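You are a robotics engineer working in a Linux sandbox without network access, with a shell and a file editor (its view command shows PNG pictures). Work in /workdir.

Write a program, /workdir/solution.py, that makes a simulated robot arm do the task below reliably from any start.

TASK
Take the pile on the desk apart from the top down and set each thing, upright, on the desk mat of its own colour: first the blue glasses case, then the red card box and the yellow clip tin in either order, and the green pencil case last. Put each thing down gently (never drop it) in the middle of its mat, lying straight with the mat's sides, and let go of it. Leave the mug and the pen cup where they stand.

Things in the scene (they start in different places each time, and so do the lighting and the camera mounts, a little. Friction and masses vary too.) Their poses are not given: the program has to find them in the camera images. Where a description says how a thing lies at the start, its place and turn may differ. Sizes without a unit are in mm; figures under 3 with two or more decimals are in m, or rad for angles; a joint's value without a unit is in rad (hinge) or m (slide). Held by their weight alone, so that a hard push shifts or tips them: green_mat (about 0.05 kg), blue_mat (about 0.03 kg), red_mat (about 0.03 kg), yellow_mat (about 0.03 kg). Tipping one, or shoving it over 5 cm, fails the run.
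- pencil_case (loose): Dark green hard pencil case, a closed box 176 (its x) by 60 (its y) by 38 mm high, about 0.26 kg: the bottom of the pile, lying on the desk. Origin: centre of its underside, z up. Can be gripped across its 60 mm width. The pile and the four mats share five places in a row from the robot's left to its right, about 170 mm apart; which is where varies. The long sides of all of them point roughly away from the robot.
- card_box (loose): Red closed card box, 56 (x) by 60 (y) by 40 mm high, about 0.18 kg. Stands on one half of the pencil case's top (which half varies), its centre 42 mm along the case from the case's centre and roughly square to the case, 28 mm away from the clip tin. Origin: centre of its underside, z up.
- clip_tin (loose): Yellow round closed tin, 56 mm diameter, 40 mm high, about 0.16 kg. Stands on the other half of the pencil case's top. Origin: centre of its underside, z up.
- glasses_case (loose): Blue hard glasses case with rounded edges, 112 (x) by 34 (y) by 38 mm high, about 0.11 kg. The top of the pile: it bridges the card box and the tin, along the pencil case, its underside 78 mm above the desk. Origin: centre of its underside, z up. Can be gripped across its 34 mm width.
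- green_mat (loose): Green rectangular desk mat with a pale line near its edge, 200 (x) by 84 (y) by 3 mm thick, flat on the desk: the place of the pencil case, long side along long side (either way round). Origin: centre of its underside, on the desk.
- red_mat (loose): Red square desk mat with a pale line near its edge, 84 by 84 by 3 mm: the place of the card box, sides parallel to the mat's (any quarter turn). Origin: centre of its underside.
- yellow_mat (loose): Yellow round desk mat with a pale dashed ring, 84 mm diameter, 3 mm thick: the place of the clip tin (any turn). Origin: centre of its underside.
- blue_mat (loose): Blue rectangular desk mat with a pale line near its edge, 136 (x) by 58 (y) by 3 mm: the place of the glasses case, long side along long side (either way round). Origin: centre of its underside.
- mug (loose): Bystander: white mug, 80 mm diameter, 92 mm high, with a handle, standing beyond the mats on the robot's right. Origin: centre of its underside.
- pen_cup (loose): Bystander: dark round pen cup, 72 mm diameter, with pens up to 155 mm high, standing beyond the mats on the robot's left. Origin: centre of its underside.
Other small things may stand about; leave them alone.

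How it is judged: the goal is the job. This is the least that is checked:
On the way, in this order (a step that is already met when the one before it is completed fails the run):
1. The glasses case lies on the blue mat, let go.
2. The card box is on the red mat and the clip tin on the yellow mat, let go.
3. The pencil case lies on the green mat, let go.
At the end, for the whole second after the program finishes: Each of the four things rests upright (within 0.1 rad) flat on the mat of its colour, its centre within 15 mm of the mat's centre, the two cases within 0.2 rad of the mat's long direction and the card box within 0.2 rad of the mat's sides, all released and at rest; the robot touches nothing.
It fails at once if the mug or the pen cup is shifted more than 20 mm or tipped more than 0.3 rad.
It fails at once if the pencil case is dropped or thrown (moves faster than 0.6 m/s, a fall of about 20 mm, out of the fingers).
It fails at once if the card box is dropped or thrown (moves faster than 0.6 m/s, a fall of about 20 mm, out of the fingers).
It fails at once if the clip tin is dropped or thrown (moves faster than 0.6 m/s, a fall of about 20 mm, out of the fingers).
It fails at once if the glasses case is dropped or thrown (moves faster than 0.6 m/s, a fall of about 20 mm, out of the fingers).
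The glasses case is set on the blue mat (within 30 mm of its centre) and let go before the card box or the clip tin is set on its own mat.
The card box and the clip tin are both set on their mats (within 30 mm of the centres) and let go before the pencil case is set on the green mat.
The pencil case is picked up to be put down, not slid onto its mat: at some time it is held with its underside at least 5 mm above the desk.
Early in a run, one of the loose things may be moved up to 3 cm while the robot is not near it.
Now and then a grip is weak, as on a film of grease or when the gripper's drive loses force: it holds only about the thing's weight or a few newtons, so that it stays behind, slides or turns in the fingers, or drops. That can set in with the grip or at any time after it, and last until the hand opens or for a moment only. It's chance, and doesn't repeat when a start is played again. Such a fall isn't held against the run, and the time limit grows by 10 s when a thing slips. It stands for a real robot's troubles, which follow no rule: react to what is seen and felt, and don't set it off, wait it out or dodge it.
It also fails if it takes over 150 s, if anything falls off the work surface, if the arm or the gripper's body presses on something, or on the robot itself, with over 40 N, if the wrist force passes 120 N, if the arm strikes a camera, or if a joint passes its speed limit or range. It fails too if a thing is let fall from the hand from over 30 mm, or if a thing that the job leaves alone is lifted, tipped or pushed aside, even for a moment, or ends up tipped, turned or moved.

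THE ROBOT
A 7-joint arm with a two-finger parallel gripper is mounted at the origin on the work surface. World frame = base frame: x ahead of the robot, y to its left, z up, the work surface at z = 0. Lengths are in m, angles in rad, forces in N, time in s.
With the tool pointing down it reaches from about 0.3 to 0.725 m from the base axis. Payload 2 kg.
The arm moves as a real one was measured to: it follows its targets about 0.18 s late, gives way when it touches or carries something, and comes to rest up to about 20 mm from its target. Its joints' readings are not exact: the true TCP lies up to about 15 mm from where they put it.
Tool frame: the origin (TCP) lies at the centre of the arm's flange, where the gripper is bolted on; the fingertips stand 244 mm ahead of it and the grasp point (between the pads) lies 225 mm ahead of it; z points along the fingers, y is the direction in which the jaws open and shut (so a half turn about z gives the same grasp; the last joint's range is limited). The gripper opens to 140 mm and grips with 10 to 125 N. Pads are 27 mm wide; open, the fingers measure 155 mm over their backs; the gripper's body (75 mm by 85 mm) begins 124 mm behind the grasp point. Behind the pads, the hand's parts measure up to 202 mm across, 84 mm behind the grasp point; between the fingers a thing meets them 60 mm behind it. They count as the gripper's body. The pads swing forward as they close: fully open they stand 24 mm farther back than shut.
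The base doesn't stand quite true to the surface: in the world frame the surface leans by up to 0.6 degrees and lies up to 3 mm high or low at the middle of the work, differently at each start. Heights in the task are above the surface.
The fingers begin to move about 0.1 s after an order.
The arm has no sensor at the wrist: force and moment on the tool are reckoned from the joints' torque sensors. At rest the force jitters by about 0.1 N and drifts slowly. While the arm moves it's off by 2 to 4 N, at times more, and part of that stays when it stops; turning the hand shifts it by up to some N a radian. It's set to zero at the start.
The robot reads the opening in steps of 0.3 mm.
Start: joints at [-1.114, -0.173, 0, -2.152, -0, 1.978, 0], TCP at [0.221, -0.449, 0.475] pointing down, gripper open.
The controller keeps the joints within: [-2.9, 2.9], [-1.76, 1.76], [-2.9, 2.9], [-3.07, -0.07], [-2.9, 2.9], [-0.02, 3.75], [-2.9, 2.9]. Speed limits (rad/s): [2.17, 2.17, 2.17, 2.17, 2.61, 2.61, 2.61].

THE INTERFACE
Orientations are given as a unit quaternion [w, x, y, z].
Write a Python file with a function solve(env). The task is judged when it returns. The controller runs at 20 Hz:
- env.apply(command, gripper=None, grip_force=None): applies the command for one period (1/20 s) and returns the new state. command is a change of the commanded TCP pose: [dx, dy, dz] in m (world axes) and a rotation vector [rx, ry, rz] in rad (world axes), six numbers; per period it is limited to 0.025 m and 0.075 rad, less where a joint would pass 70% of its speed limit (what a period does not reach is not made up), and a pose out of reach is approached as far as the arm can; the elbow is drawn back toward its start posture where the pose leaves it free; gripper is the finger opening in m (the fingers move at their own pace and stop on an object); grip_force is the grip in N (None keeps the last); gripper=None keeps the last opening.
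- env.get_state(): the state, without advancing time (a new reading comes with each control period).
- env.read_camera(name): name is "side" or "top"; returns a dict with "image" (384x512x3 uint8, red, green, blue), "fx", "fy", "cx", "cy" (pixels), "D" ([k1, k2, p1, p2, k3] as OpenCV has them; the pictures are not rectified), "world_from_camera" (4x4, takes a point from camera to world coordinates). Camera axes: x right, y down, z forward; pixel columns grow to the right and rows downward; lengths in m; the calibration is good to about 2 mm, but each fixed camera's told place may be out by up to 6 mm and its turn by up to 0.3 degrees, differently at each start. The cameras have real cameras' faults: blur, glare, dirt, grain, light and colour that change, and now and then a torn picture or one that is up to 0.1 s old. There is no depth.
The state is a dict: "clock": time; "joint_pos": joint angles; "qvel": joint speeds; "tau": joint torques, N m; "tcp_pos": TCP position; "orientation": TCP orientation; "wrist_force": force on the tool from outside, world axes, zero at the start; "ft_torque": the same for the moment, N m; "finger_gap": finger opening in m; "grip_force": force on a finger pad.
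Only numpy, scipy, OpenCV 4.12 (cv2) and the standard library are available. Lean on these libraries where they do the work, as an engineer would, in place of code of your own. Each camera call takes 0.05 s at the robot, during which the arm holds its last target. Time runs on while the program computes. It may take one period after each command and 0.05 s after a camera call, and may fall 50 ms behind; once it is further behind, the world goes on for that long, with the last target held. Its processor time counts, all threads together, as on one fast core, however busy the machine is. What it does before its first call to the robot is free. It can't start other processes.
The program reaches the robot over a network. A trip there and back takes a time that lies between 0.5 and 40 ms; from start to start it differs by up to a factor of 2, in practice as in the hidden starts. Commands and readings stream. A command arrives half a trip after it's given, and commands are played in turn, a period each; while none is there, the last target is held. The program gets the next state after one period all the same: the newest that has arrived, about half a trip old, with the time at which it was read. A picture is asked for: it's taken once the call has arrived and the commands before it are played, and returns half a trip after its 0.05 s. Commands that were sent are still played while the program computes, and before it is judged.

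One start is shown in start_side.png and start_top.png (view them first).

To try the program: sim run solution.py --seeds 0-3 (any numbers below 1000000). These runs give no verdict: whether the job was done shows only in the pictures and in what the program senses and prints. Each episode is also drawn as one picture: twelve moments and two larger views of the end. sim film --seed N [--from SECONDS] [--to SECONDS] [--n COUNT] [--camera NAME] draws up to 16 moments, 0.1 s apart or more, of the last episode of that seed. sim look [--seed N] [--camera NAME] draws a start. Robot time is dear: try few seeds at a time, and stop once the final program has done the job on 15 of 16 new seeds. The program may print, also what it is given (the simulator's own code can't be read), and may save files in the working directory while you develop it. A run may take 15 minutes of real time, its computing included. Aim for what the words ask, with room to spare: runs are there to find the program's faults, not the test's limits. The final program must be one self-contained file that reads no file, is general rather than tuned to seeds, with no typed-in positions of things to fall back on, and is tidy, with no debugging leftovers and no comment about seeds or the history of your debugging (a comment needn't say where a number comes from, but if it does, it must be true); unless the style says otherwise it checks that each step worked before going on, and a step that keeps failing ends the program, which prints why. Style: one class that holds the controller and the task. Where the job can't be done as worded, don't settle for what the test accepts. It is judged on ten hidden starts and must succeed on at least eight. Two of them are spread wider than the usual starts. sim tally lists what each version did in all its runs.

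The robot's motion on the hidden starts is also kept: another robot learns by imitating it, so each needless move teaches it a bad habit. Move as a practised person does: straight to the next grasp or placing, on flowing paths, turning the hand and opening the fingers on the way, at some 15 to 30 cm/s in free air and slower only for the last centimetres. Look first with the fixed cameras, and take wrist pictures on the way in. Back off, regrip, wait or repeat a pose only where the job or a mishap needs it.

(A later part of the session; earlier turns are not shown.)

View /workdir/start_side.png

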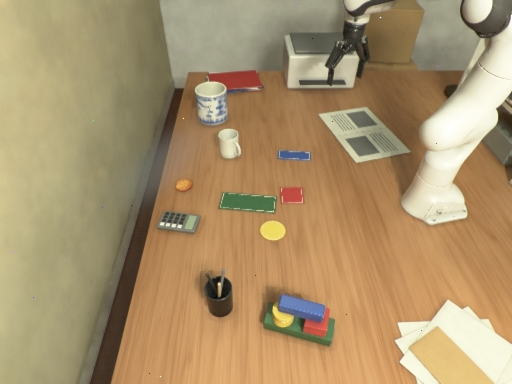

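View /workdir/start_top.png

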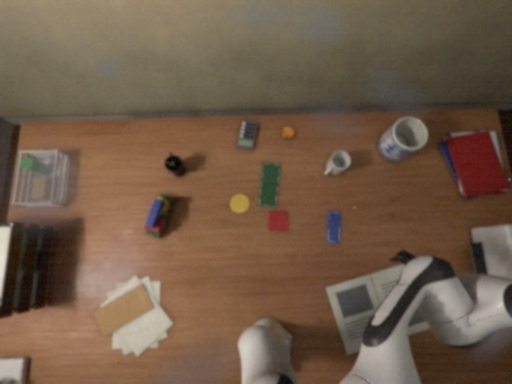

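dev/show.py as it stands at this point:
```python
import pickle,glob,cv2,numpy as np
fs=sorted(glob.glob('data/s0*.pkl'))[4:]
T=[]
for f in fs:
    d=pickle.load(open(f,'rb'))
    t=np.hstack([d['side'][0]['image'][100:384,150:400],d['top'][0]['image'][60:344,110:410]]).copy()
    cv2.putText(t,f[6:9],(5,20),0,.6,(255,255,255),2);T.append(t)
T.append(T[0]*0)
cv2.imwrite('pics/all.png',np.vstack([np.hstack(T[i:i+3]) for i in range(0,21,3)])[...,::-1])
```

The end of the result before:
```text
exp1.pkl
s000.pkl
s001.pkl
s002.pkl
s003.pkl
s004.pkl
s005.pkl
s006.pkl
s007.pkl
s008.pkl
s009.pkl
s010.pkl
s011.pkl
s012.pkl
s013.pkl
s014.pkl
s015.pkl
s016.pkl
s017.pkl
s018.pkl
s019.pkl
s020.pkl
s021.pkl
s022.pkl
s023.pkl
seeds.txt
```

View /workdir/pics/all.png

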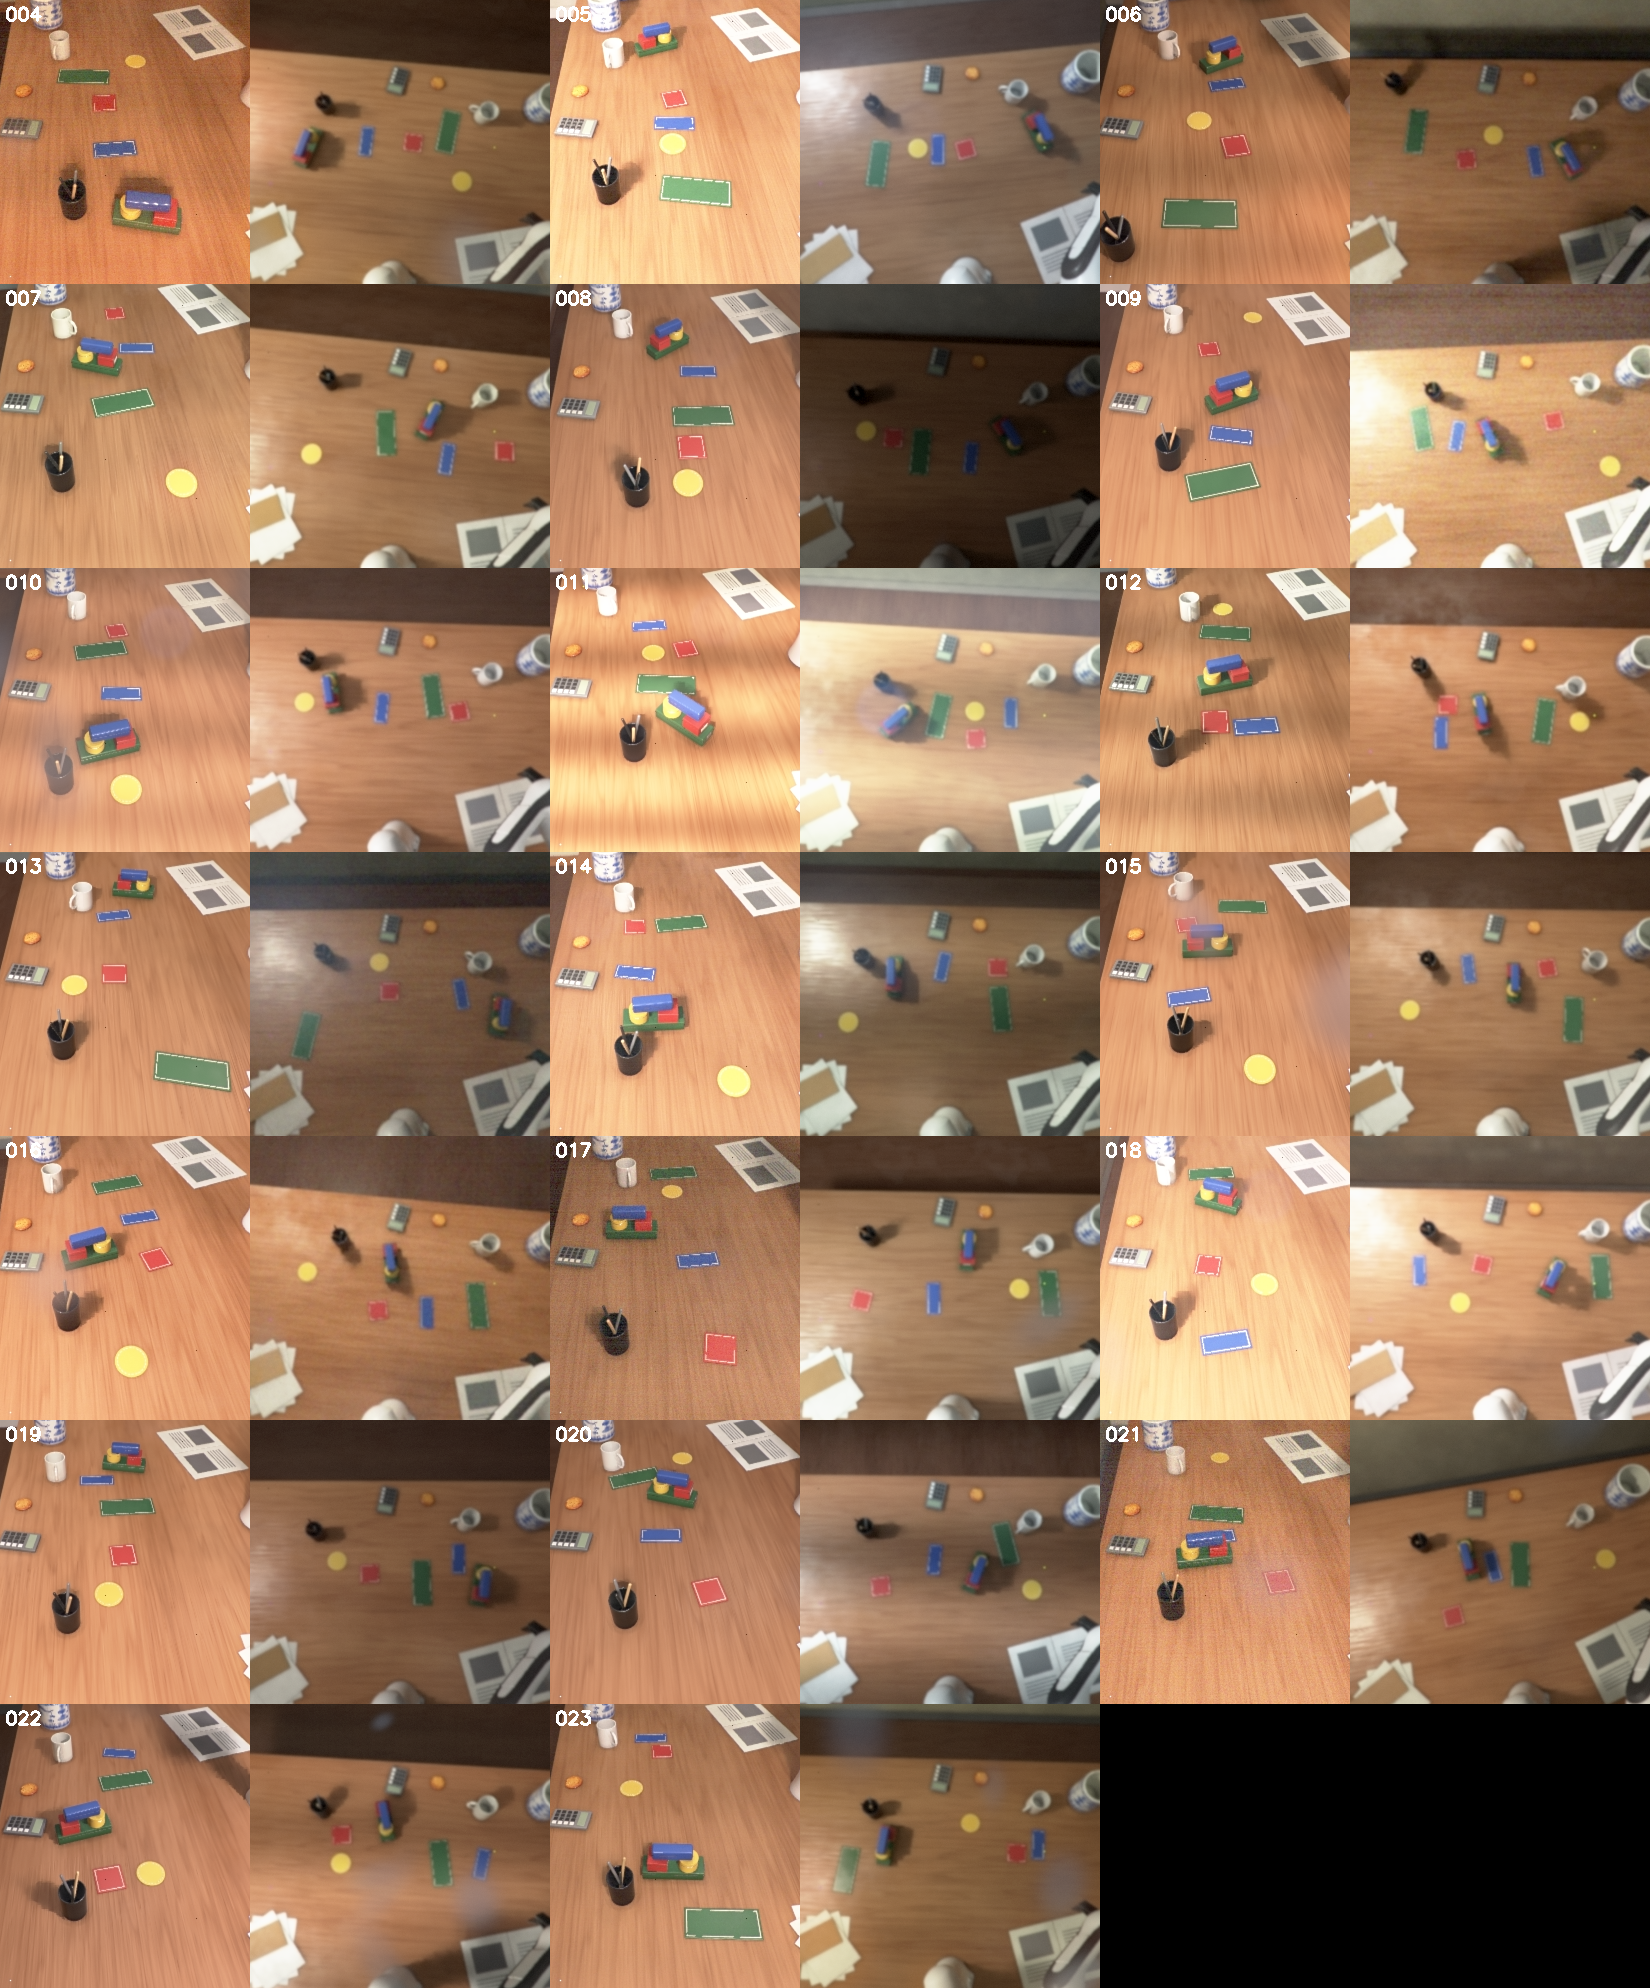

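```bash
cd /workdir; cat > dev/hue.py <<'E'
import pickle,glob,cv2,numpy as np
fs=sorted(glob.glob('data/s0*.pkl'))
T=[]
for f in fs:
    d=pickle.load(open(f,'rb'))
    for n in('side','top'):
        c=d[n][0];W=np.linalg.inv(c['world_from_camera'])
        P=np.array([[.3,-.5,0],[.75,-.5,0],[.75,.45,0],[.3,.45,0]]);q=P@W[:3,:3].T+W[:3,3];uv=q[:,:2]/q[:,2:]*c['fx']+[c['cx'],c['cy']]
        m=cv2.fillConvexPoly(np.zeros((384,512),np.uint8),uv.astype(np.int32),1)>0
        im=cv2.GaussianBlur(c['image'].astype(np.float32),(0,0),.8)[m]
        S=im.mean(1)+8
        a=(im[:,0]-(im[:,1]+im[:,2])/2)/S;b=(im[:,1]-im[:,2])*.866/S
        t=np.zeros((230,230,3),np.uint8)
        u=np.clip(100+a*80,0,229).astype(int);v=np.clip(130-b*80,0,229).astype(int)
        t[130]=60;t[:,100]=60
        t[v,u]=np.clip(im/im.max(1,keepdims=True)*255,0,255)
        cv2.putText(t,f[6:9]+n,(5,15),0,.5,(255,255,255),1);T.append(t)
cv2.imwrite('pics/all.png',np.vstack([np.hstack(T[i:i+8]) for i in range(0,48,8)])[...,::-1])
E
python3 dev/hue.py
```

View /workdir/pics/all.png

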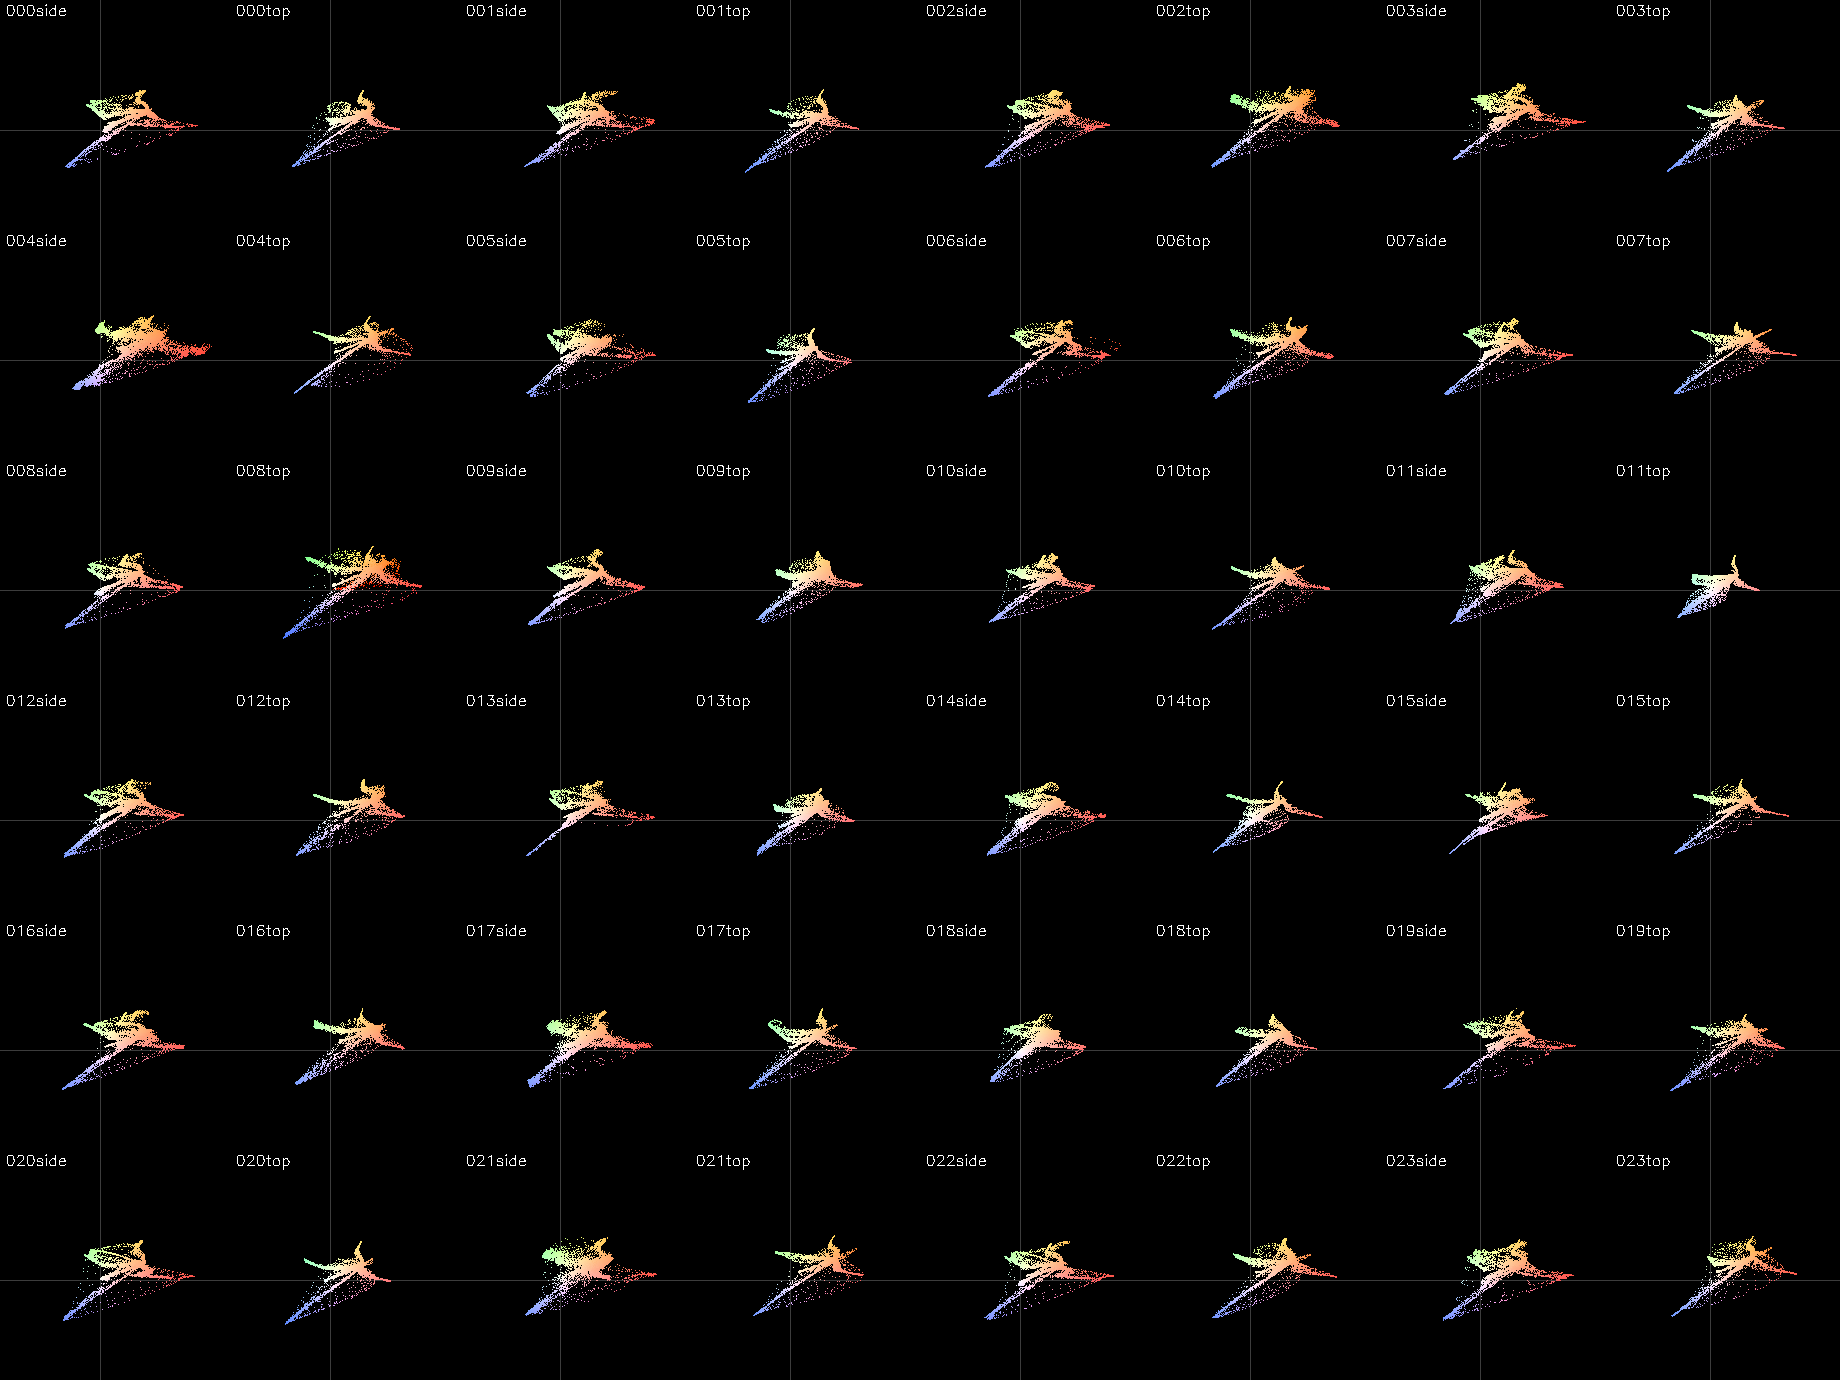

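```bash
cd /workdir; cat > dev/hand.py <<'E'
import pickle,numpy as np,cv2
from scipy.spatial.transform import Rotation as Ro
np.set_printoptions(precision=2,suppress=True,linewidth=200)
log,pics=pickle.load(open('data/exp1.pkl','rb'))
def proj(c,P):
    W=np.linalg.inv(c['world_from_camera']);K=np.array([[c['fx'],0,c['cx']],[0,c['fy'],c['cy']],[0,0,1]])
    return cv2.projectPoints(P@W[:3,:3].T+W[:3,3],np.zeros(3),np.zeros(3),K,c['D'])[0][:,0]
def parts(gap):
    s=(gap/2-.0037)/.1;c=np.sqrt(1-s*s);along=np.array([s,c]);out=np.array([c,-s])
    A=np.array([.0127,.0655]);B=A+.1*along;C=np.array([.0306,.059]);D=B+[.0179,-.0065];E=C+.0182*along+.026*out
    tip=.144+.1*c
    def bar(p,q,t):
        d=(q-p)/np.linalg.norm(q-p);n=np.array([-d[1],d[0]])*t/2;d=d*t/3
        return [p-d+n,p-d-n,q+d+n,q+d-n]
    prof=[([(gap/2,tip),(gap/2+.0075,tip),(gap/2,tip-.065),(gap/2+.012,tip-.065)],.027),(bar(A,B,.011),.037),(bar(E,D,.011),.027),(bar(B,D,.012),.02),(bar(B,B+[0,.025],.012),.02),(bar(C,E,.012),.02)]
    P=[np.array([(x,sg*y,z) for y,z in pr for x in(-w/2,w/2)]) for pr,w in prof for sg in(1,-1)]
    a=np.linspace(0,2*np.pi,16,endpoint=False)
    P.append(np.array([(.0375*np.cos(t),.0375*np.sin(t),z) for t in a for z in(0,.05)]))
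    P.append(np.array([(x,y,z) for x in(-.02,.02) for y in(-.042,.042) for z in(.045,.08)]))
    return P
T=[]
for p in pics:
    if p['name']!='side':continue
    s=p['state'];R=Ro.from_quat(np.roll(s['orientation'],-1)).as_matrix()
    pl=[proj(p,s['tcp_pos']+q@R.T) for q in parts(s['finger_gap'])]
    al=np.vstack(pl);lo=np.floor(al.min(0)).astype(int)-6;hi=np.ceil(al.max(0)).astype(int)+6
    m=np.zeros(((hi-lo)[::-1]*4),np.uint8)
    for q in pl: cv2.fillConvexPoly(m,cv2.convexHull(np.round(((q-lo+.5)*4-.5)*16).astype(np.int32)),255,8,4)
    sil=cv2.resize(m,None,fx=.25,fy=.25,interpolation=cv2.INTER_AREA)/np.float32(255)
    t=cv2.GaussianBlur(sil,(0,0),.6)-cv2.GaussianBlur(sil,(0,0),1.6)
    V=-np.log(p['image'].max(2).astype(np.float32)+10)
    V=cv2.copyMakeBorder(V,50,50,50,50,cv2.BORDER_REPLICATE)
    roi=V[lo[1]+42:hi[1]+58,lo[0]+42:hi[0]+58]
    res=[]
    for frac in (0,.5):
        t2=t.copy();k=int(frac*len(t));
        if k: t2[:k]=0;t2-=np.abs(t2)*t2.sum()/np.abs(t2).sum()
        sc=cv2.matchTemplate(roi,t2,cv2.TM_CCORR)/np.abs(t2).sum()
        sc=cv2.resize(sc,None,fx=10,fy=10,interpolation=cv2.INTER_CUBIC);_,mx,_,loc=cv2.minMaxLoc(sc);d=(np.array(loc)+.5)/10-.5-8
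        res+=[d,round(mx,2)]
    print(s['tcp_pos'],'%.3f'%s['finger_gap'],res)
    c0=np.round(al.mean(0)).astype(int)+[0,3];Z=5
    im=cv2.resize(cv2.getRectSubPix(p['image'],(91,101),(float(c0[0]),float(c0[1]))),None,fx=Z,fy=Z,interpolation=cv2.INTER_CUBIC)
    mm=np.zeros(im.shape[:2],np.uint8)
    for q in pl: cv2.fillConvexPoly(mm,cv2.convexHull(np.round((q+d-c0+[45.5,50.5])*Z-.5).astype(np.int32)),255)
    cv2.drawContours(im,cv2.findContours(mm,cv2.RETR_LIST,1)[0],-1,(0,255,255),1);T.append(im)
cv2.imwrite('pics/z.png',np.vstack([np.hstack(T[i:i+4]) for i in range(0,16,4)])[...,::-1])
# lag
from scipy.optimize import least_squares
C=np.array([c for c,s in log]);P=np.array([s['tcp_pos'] for c,s in log])
def sim(a,b,dl,C):
    x=C[0].copy();y=x.copy();o=[]
    for i in range(len(C)):
        u=(1-dl)*C[i]+dl*C[max(i-1,0)];x+=a*(u-x);y+=b*(x-y);o.append(y.copy())
    return np.array(o)
idx=np.r_[0:50,230:370]
r=least_squares(lambda p:np.diff(sim(*p,C[:,:3])-P,axis=0)[idx].ravel(),[.4,.5,.5],bounds=(0,1),loss='soft_l1',f_scale=3e-4);print(r.x,np.abs(r.fun).mean(),[(1-r.x[0])/r.x[0]+(1-r.x[1])/r.x[1]+r.x[2]])
E
python3 dev/hand.py
```

View /workdir/pics/z.png

```text
[ 0.22 -0.45  0.47] 0.140 [array([-2.35,  3.25]), 0.22, array([-1.85,  1.75]), 0.31]
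[ 0.5  -0.3   0.36] 0.090 [array([-0.45, -0.85]), 0.21, array([-0.65,  1.75]), 0.28]
[ 0.5 -0.3  0.3] 0.140 [array([-0.35,  0.25]), 0.17, array([-0.35, -2.85]), 0.19]
[ 0.5 -0.3  0.3] 0.140 [array([-0.65,  5.35]), 0.17, array([-0.65,  4.05]), 0.2]
[ 0.5 -0.3  0.3] 0.090 [array([-0.55,  5.45]), 0.17, array([-0.55,  3.45]), 0.23]
[ 0.5 -0.3  0.3] 0.040 [array([-0.55,  2.35]), 0.19, array([-0.55,  2.45]), 0.25]
[ 0.5  -0.3   0.41] 0.090 [array([-0.65,  1.95]), 0.22, array([-0.45,  1.65]), 0.29]
[ 0.49 -0.17  0.41] 0.090 [array([-0.35,  1.95]), 0.2, array([-0.35,  1.85]), 0.3]
[ 0.5  -0.    0.41] 0.090 [array([0.55, 0.45]), 0.15, array([0.45, 1.95]), 0.2]
[0.45 0.17 0.33] 0.090 [array([1.65, 1.75]), 0.14, array([1.55, 1.95]), 0.24]
[0.45 0.34 0.3 ] 0.090 [array([2.35, 1.95]), 0.11, array([2.95, 2.05]), 0.17]
[0.45 0.34 0.3 ] 0.090 [array([1.65, 2.95]), 0.13, array([1.75, 2.75]), 0.19]
[0.45 0.34 0.3 ] 0.140 [array([1.45, 3.35]), 0.13, array([1.85, 2.75]), 0.19]
[0.45 0.34 0.3 ] 0.060 [array([2.65, 1.45]), 0.1, array([2.55, 1.75]), 0.15]
[0.45 0.34 0.3 ] 0.060 [array([2.45, 1.95]), 0.11, array([3.45, 1.95]), 0.18]
[0.45 0.34 0.28] 0.000 [array([2.55, 1.55]), 0.09, array([3.05, 1.65]), 0.16]
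[0.45 0.34 0.25] 0.000 [array([2.35, 1.65]), 0.09, array([2.55, 1.75]), 0.15]
[0.37 0.37 1.  ] 0.00048135912311647686 [np.float64(4.469338303169327)]
```

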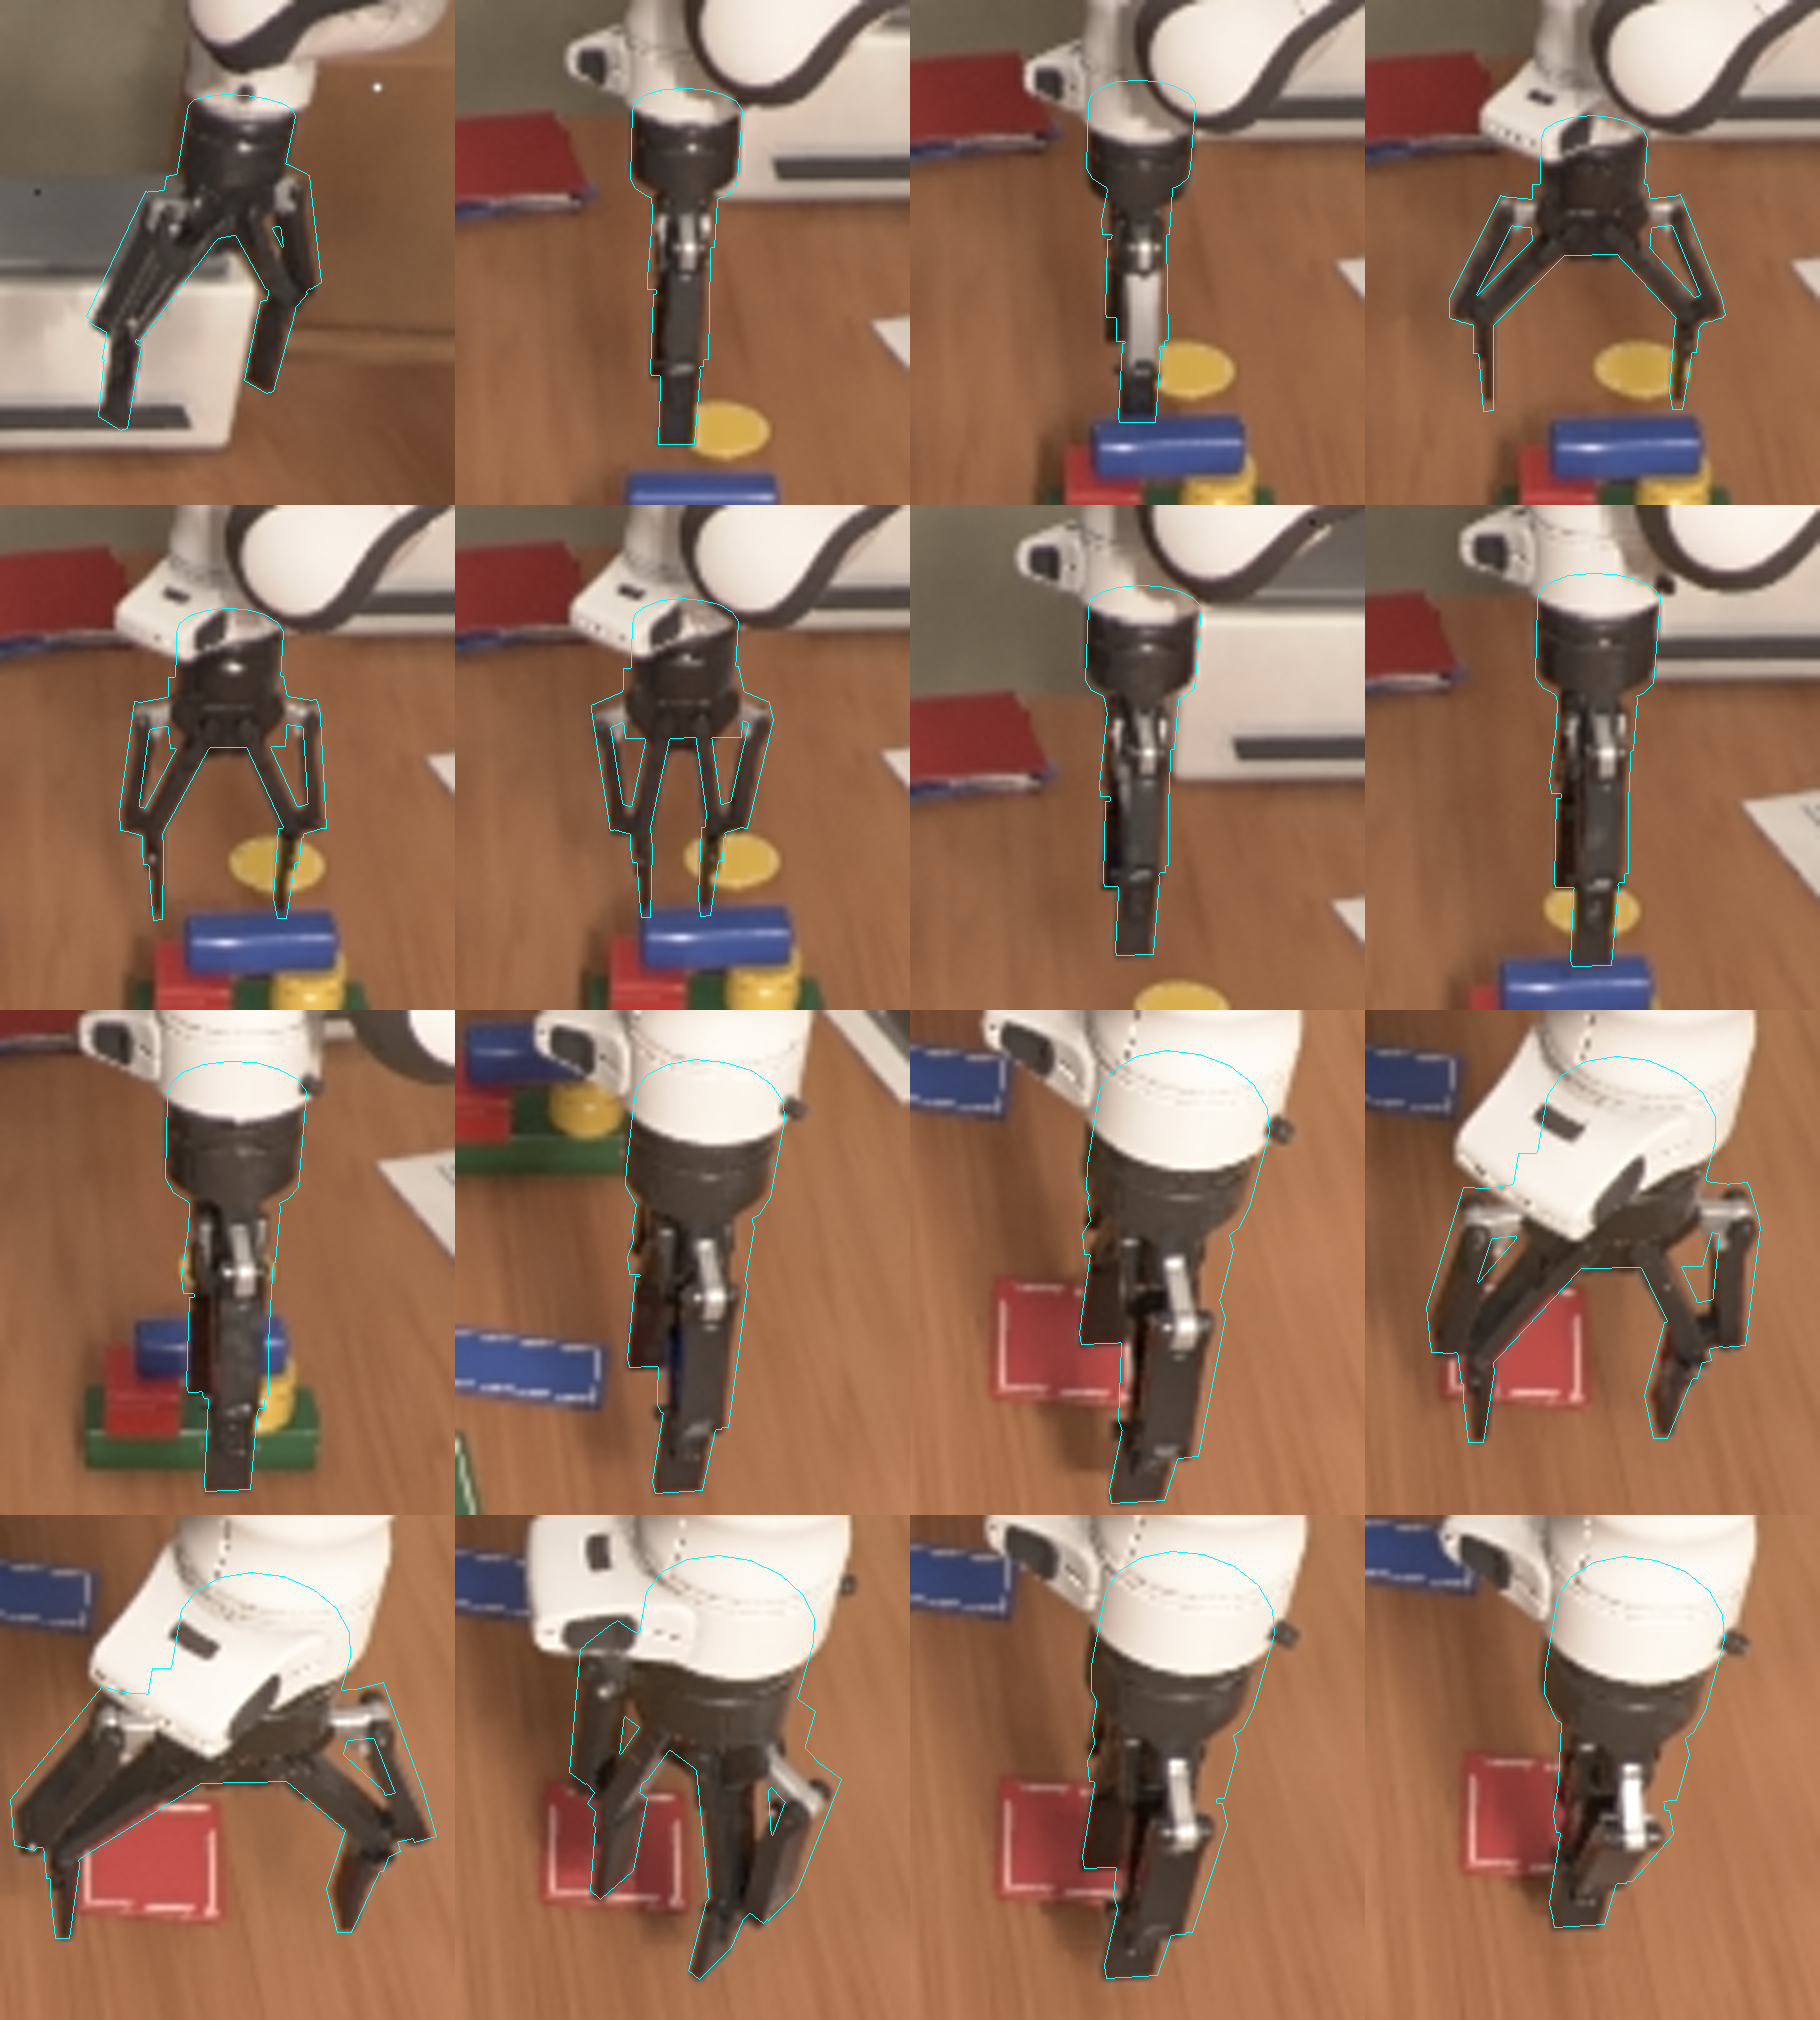

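```bash
cd /workdir; cat > dev/hand2.py <<'E'
exec(open('dev/hand.py').read().split('def parts')[0])
def parts(gap,g):
    dz,wi,wo,tp,tb,wp,dy=g
    s=(gap/2-.0037)/.1;c=np.sqrt(1-s*s);along=np.array([s,c]);out=np.array([c,-s])
    A=np.array([.0127,.0655+dz]);B=A+.1*along;C=np.array([.0306,.059+dz]);D=B+[.0179+dy,-.0065];E=C+.0182*along+.026*out
    tip=.144+.1*c
    def bar(p,q,t):
        d=(q-p)/np.linalg.norm(q-p);n=np.array([-d[1],d[0]])*t/2;d=d*t/3
        return [p-d+n,p-d-n,q+d+n,q+d-n]
    prof=[([(gap/2,tip),(gap/2+.0075,tip),(gap/2,tip-.065),(gap/2+tp,tip-.065)],wp),(bar(A,B,tb),wi),(bar(E,D,tb),wo),(bar(B,D,tb),wo)]
    return [np.array([(x,sg*y,z) for y,z in pr for x in(-w/2,w/2)]) for pr,w in prof for sg in(1,-1)]
def ev(g,show=False):
  tot=0
  for p in pics:
    if p['name']!='side':continue
    s=p['state'];R=Ro.from_quat(np.roll(s['orientation'],-1)).as_matrix()
    pl=[proj(p,s['tcp_pos']+q@R.T) for q in parts(s['finger_gap'],g)]
    al=np.vstack(pl);lo=np.floor(al.min(0)).astype(int)-6;hi=np.ceil(al.max(0)).astype(int)+6
    m=np.zeros(((hi-lo)[::-1]*8),np.uint8)
    for q in pl: cv2.fillConvexPoly(m,cv2.convexHull(np.round(((q-lo+.5)*8-.5)*16).astype(np.int32)),255,8,4)
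    sil=cv2.resize(m,None,fx=1/8,fy=1/8,interpolation=cv2.INTER_AREA)/np.float32(255)
    t=cv2.GaussianBlur(sil,(0,0),.6)-cv2.GaussianBlur(sil,(0,0),1.6)
    V=-np.log(p['image'].max(2).astype(np.float32)+10)
    V=cv2.copyMakeBorder(V,50,50,50,50,cv2.BORDER_REPLICATE)
    roi=V[lo[1]+42:hi[1]+58,lo[0]+42:hi[0]+58]
    k=int(proj(p,(s['tcp_pos']+R[:,2]*.135)[None])[0,1]-lo[1]);t[:k]=0;t-=np.abs(t)*t.sum()/np.abs(t).sum()
    sc=cv2.matchTemplate(roi,t,cv2.TM_CCORR)/np.linalg.norm(t)
    sc=cv2.resize(sc,None,fx=10,fy=10,interpolation=cv2.INTER_CUBIC);_,mx,_,loc=cv2.minMaxLoc(sc);d=(np.array(loc)+.5)/10-.5-8
    tot+=mx
    if show:print(s['tcp_pos'],d,round(mx,2))
  return tot
g=np.array([.005,.033,.027,.012,.011,.027,0]);b=ev(g)
for it in range(6):
    for i in range(7):
        for d in(-.001,.001):
            h=g.copy();h[i]+=d;e=ev(h)
            if e>b:g,b=h,e
    print(g*1e3,b)
ev(g,True)
E
python3 dev/hand2.py
```

```text
[ 5. 32. 26. 11. 10. 26. -1.] 97.3210883140564
[ 6. 31. 25. 10.  9. 25. -2.] 100.19885039329529
[ 7. 30. 24. 11.  8. 24. -2.] 101.99931502342224
[ 7. 29. 23. 12.  9. 24. -2.] 103.20966529846191
[ 7. 28. 22. 12.  9. 24. -2.] 104.07646059989929
[ 8. 27. 21. 12. 10. 24. -3.] 104.72072410583496
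[ 0.22 -0.45  0.47] [-1.65  1.15] 9.13
[ 0.5  -0.3   0.36] [-0.65  1.85] 6.41
[ 0.5 -0.3  0.3] [-0.65  1.35] 3.12
[ 0.5 -0.3  0.3] [-0.55  1.95] 5.94
[ 0.5 -0.3  0.3] [-0.55  1.95] 6.47
[ 0.5 -0.3  0.3] [-0.55  1.45] 6.66
[ 0.5  -0.3   0.41] [-0.65  1.95] 6.58
[ 0.49 -0.17  0.41] [-0.25  1.95] 7.2
[ 0.5  -0.    0.41] [0.45 2.25] 5.27
[0.45 0.17 0.33] [1.55 1.95] 7.17
[0.45 0.34 0.3 ] [3.05 1.75] 6.98
[0.45 0.34 0.3 ] [2.35 1.85] 7.56
[0.45 0.34 0.3 ] [2.45 1.55] 7.51
[0.45 0.34 0.3 ] [2.15 1.75] 5.72
[0.45 0.34 0.3 ] [2.85 1.85] 6.05
[0.45 0.34 0.28] [2.55 1.95] 3.66
[0.45 0.34 0.25] [2.35 1.85] 3.29
```

```bash
cd /workdir; cat > dev/cls.py <<'E'
import pickle,glob,cv2,numpy as np,time,sys
def ramp(x,lo,hi): return np.clip((x-lo)*np.float32(1/(hi-lo)),0,1)
def classify(image):
    rgb=cv2.GaussianBlur(image.astype(np.float32),(5,5),.7)
    r,g,b=cv2.split(rgb);level=(r+g+b)/3+8
    p=(r-(g+b)/2)/level;q=.866*(g-b)/level
    sat,hue=cv2.cartToPolar(p,q,angleInDegrees=True)
    wood=ramp(hue,10,15)*ramp(hue,49,43)*ramp(sat,.1,.25)+1e-4
    size=p.shape[::-1]
    small=cv2.resize(cv2.merge([p*wood,q*wood,wood,level*wood]),None,fx=.25,fy=.25,interpolation=cv2.INTER_AREA)
    small=cv2.GaussianBlur(small,(0,0),6,sigmaY=2)
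    dp,dq,_,dl=cv2.split(cv2.resize(small/small[...,2:3],size))
    ds=cv2.magnitude(dp,dq)+1e-3
    along=(p*dp+q*dq)/ds;across=(q*dp-p*dq)/ds
    greenish=ramp(hue,62,80)*(hue<200)
    red=ramp(-across,.06,.2)*ramp(p,.2,.35)
    yellow=ramp(across,.06,.17)*(hue<200)*(1-greenish)
    green=ramp(across,.08,.18)*greenish
    blue=ramp((b-np.maximum(r,g))/level,.03,.22)
    desk=ramp(along/ds,.45,.75)*(1-red-yellow).clip(0)*(1-green)
    plain=(1-desk-red-yellow-green-blue).clip(0)
    dark=plain*ramp(level/dl,.65,.4);pale=plain*ramp(level/dl,.7,.9)
    return [red,yellow,green,blue,desk,dark,pale]
if __name__=='__main__':
  cols=np.array([[255,0,0],[255,255,0],[0,255,0],[0,0,255],[90,70,60],[200,0,200],[255,255,255]],np.float32)
  T=[]
  for f in sorted(glob.glob('data/s0*.pkl')):
    d=pickle.load(open(f,'rb'));t0=time.time()
    t=np.hstack([np.tensordot(np.array(classify(d[n][0]['image'])),cols,(0,0))[s] for n,s in(('side',np.s_[110:370,170:390]),('top',np.s_[60:320,140:380]))]).clip(0,255).astype(np.uint8).copy()
    cv2.putText(t,f[6:9],(5,20),0,.6,(255,255,255),2);T.append(t)
  t0=time.time();classify(d['top'][0]['image']);print(time.time()-t0)
  cv2.imwrite('pics/all.png',np.vstack([np.hstack(T[i:i+4]) for i in range(0,24,4)])[...,::-1])
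E
python3 dev/cls.py
```

View /workdir/pics/all.png

```text
0.03650379180908203
```

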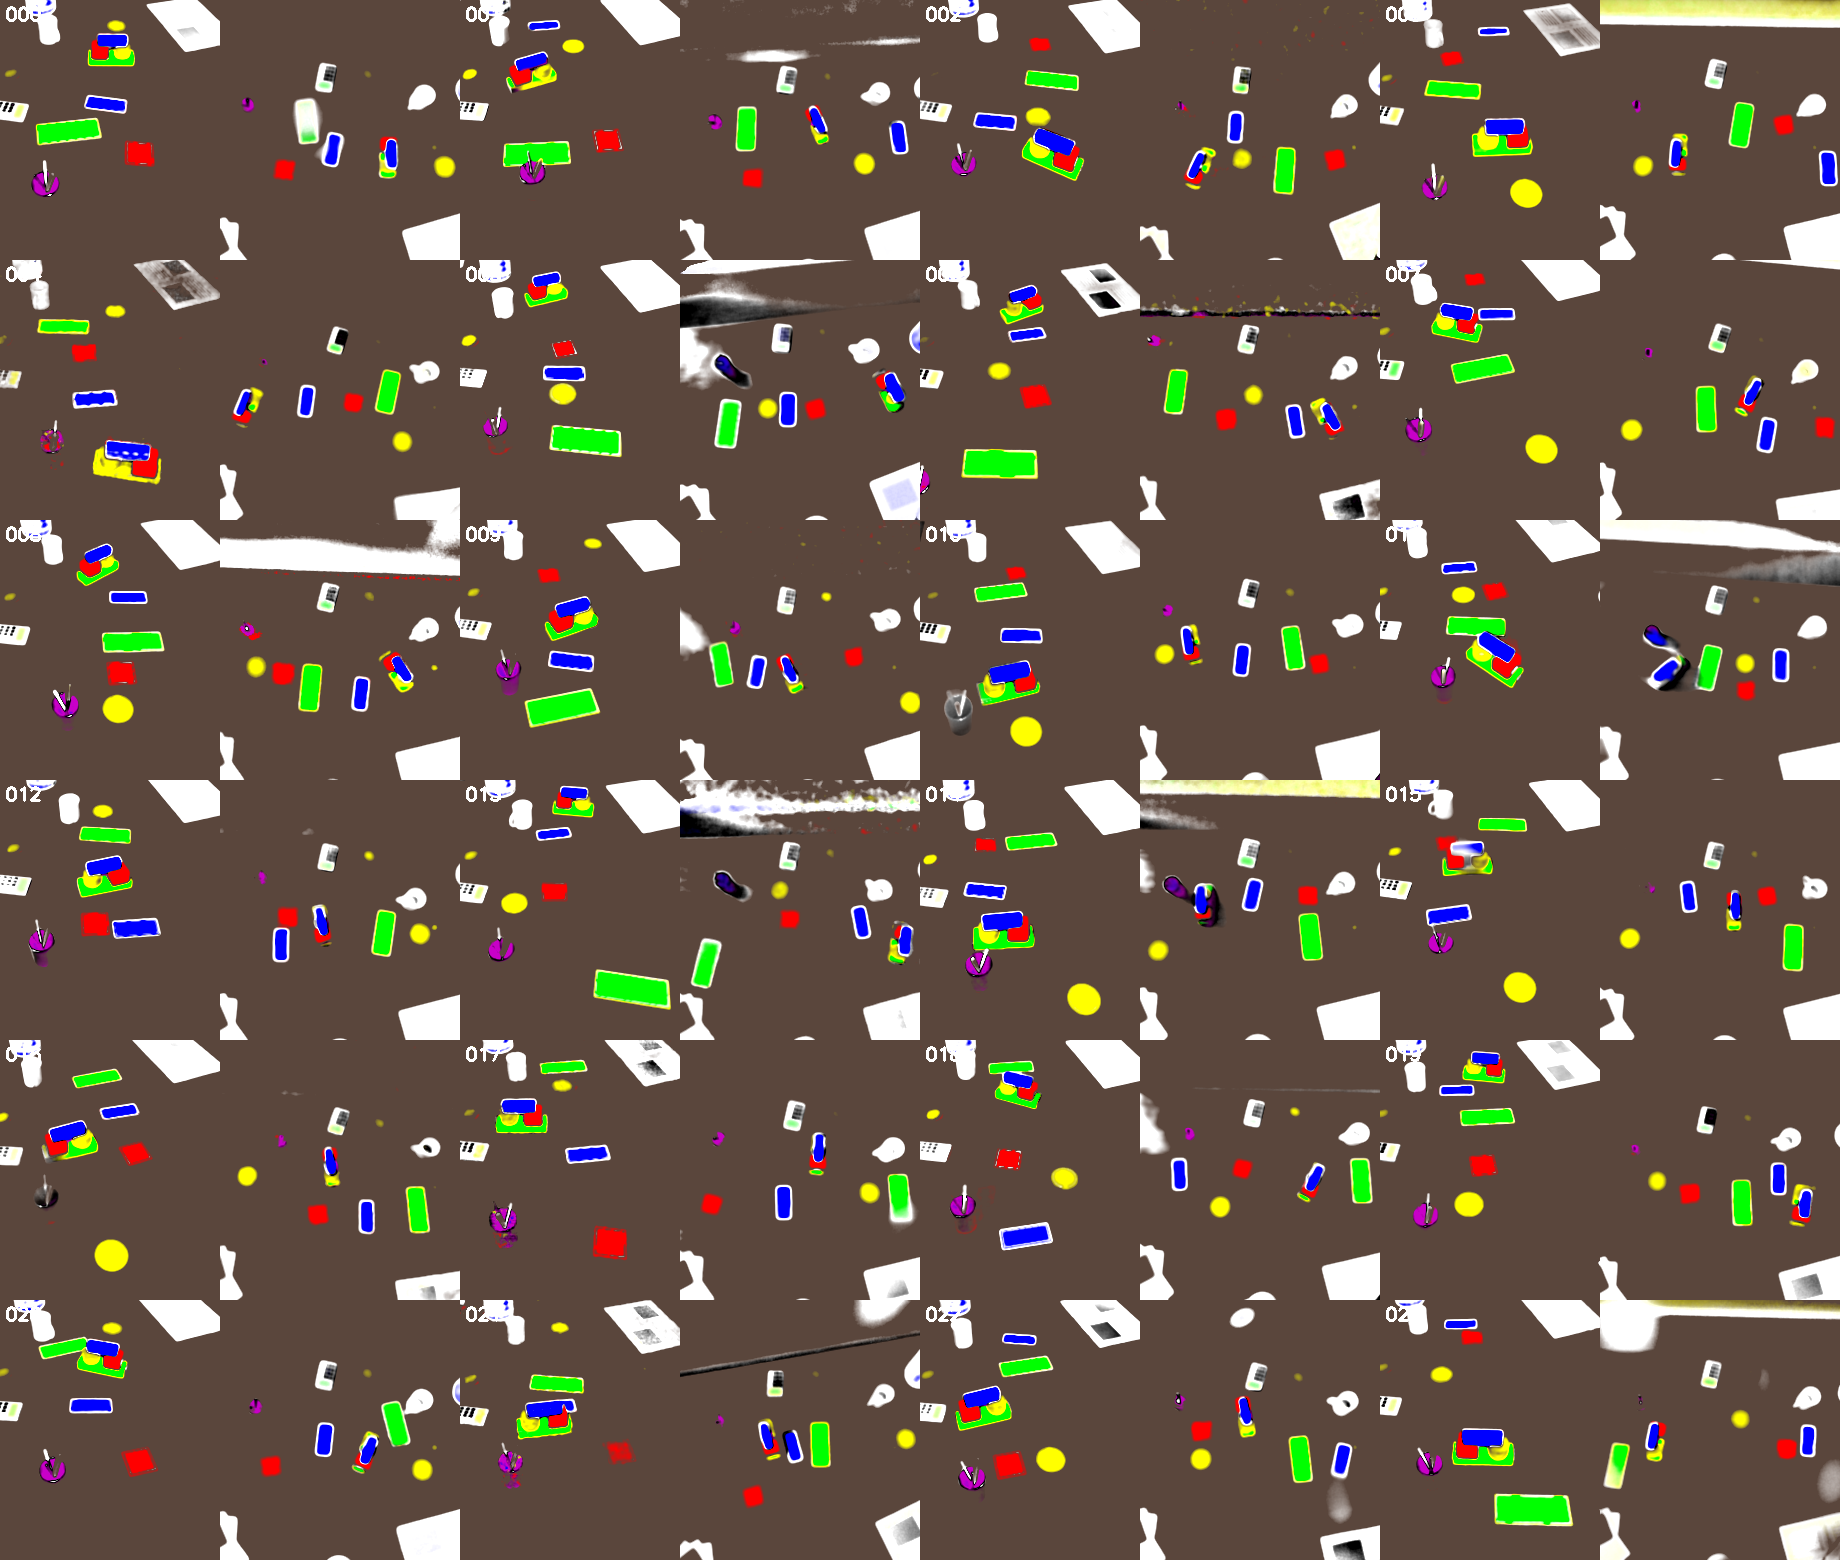

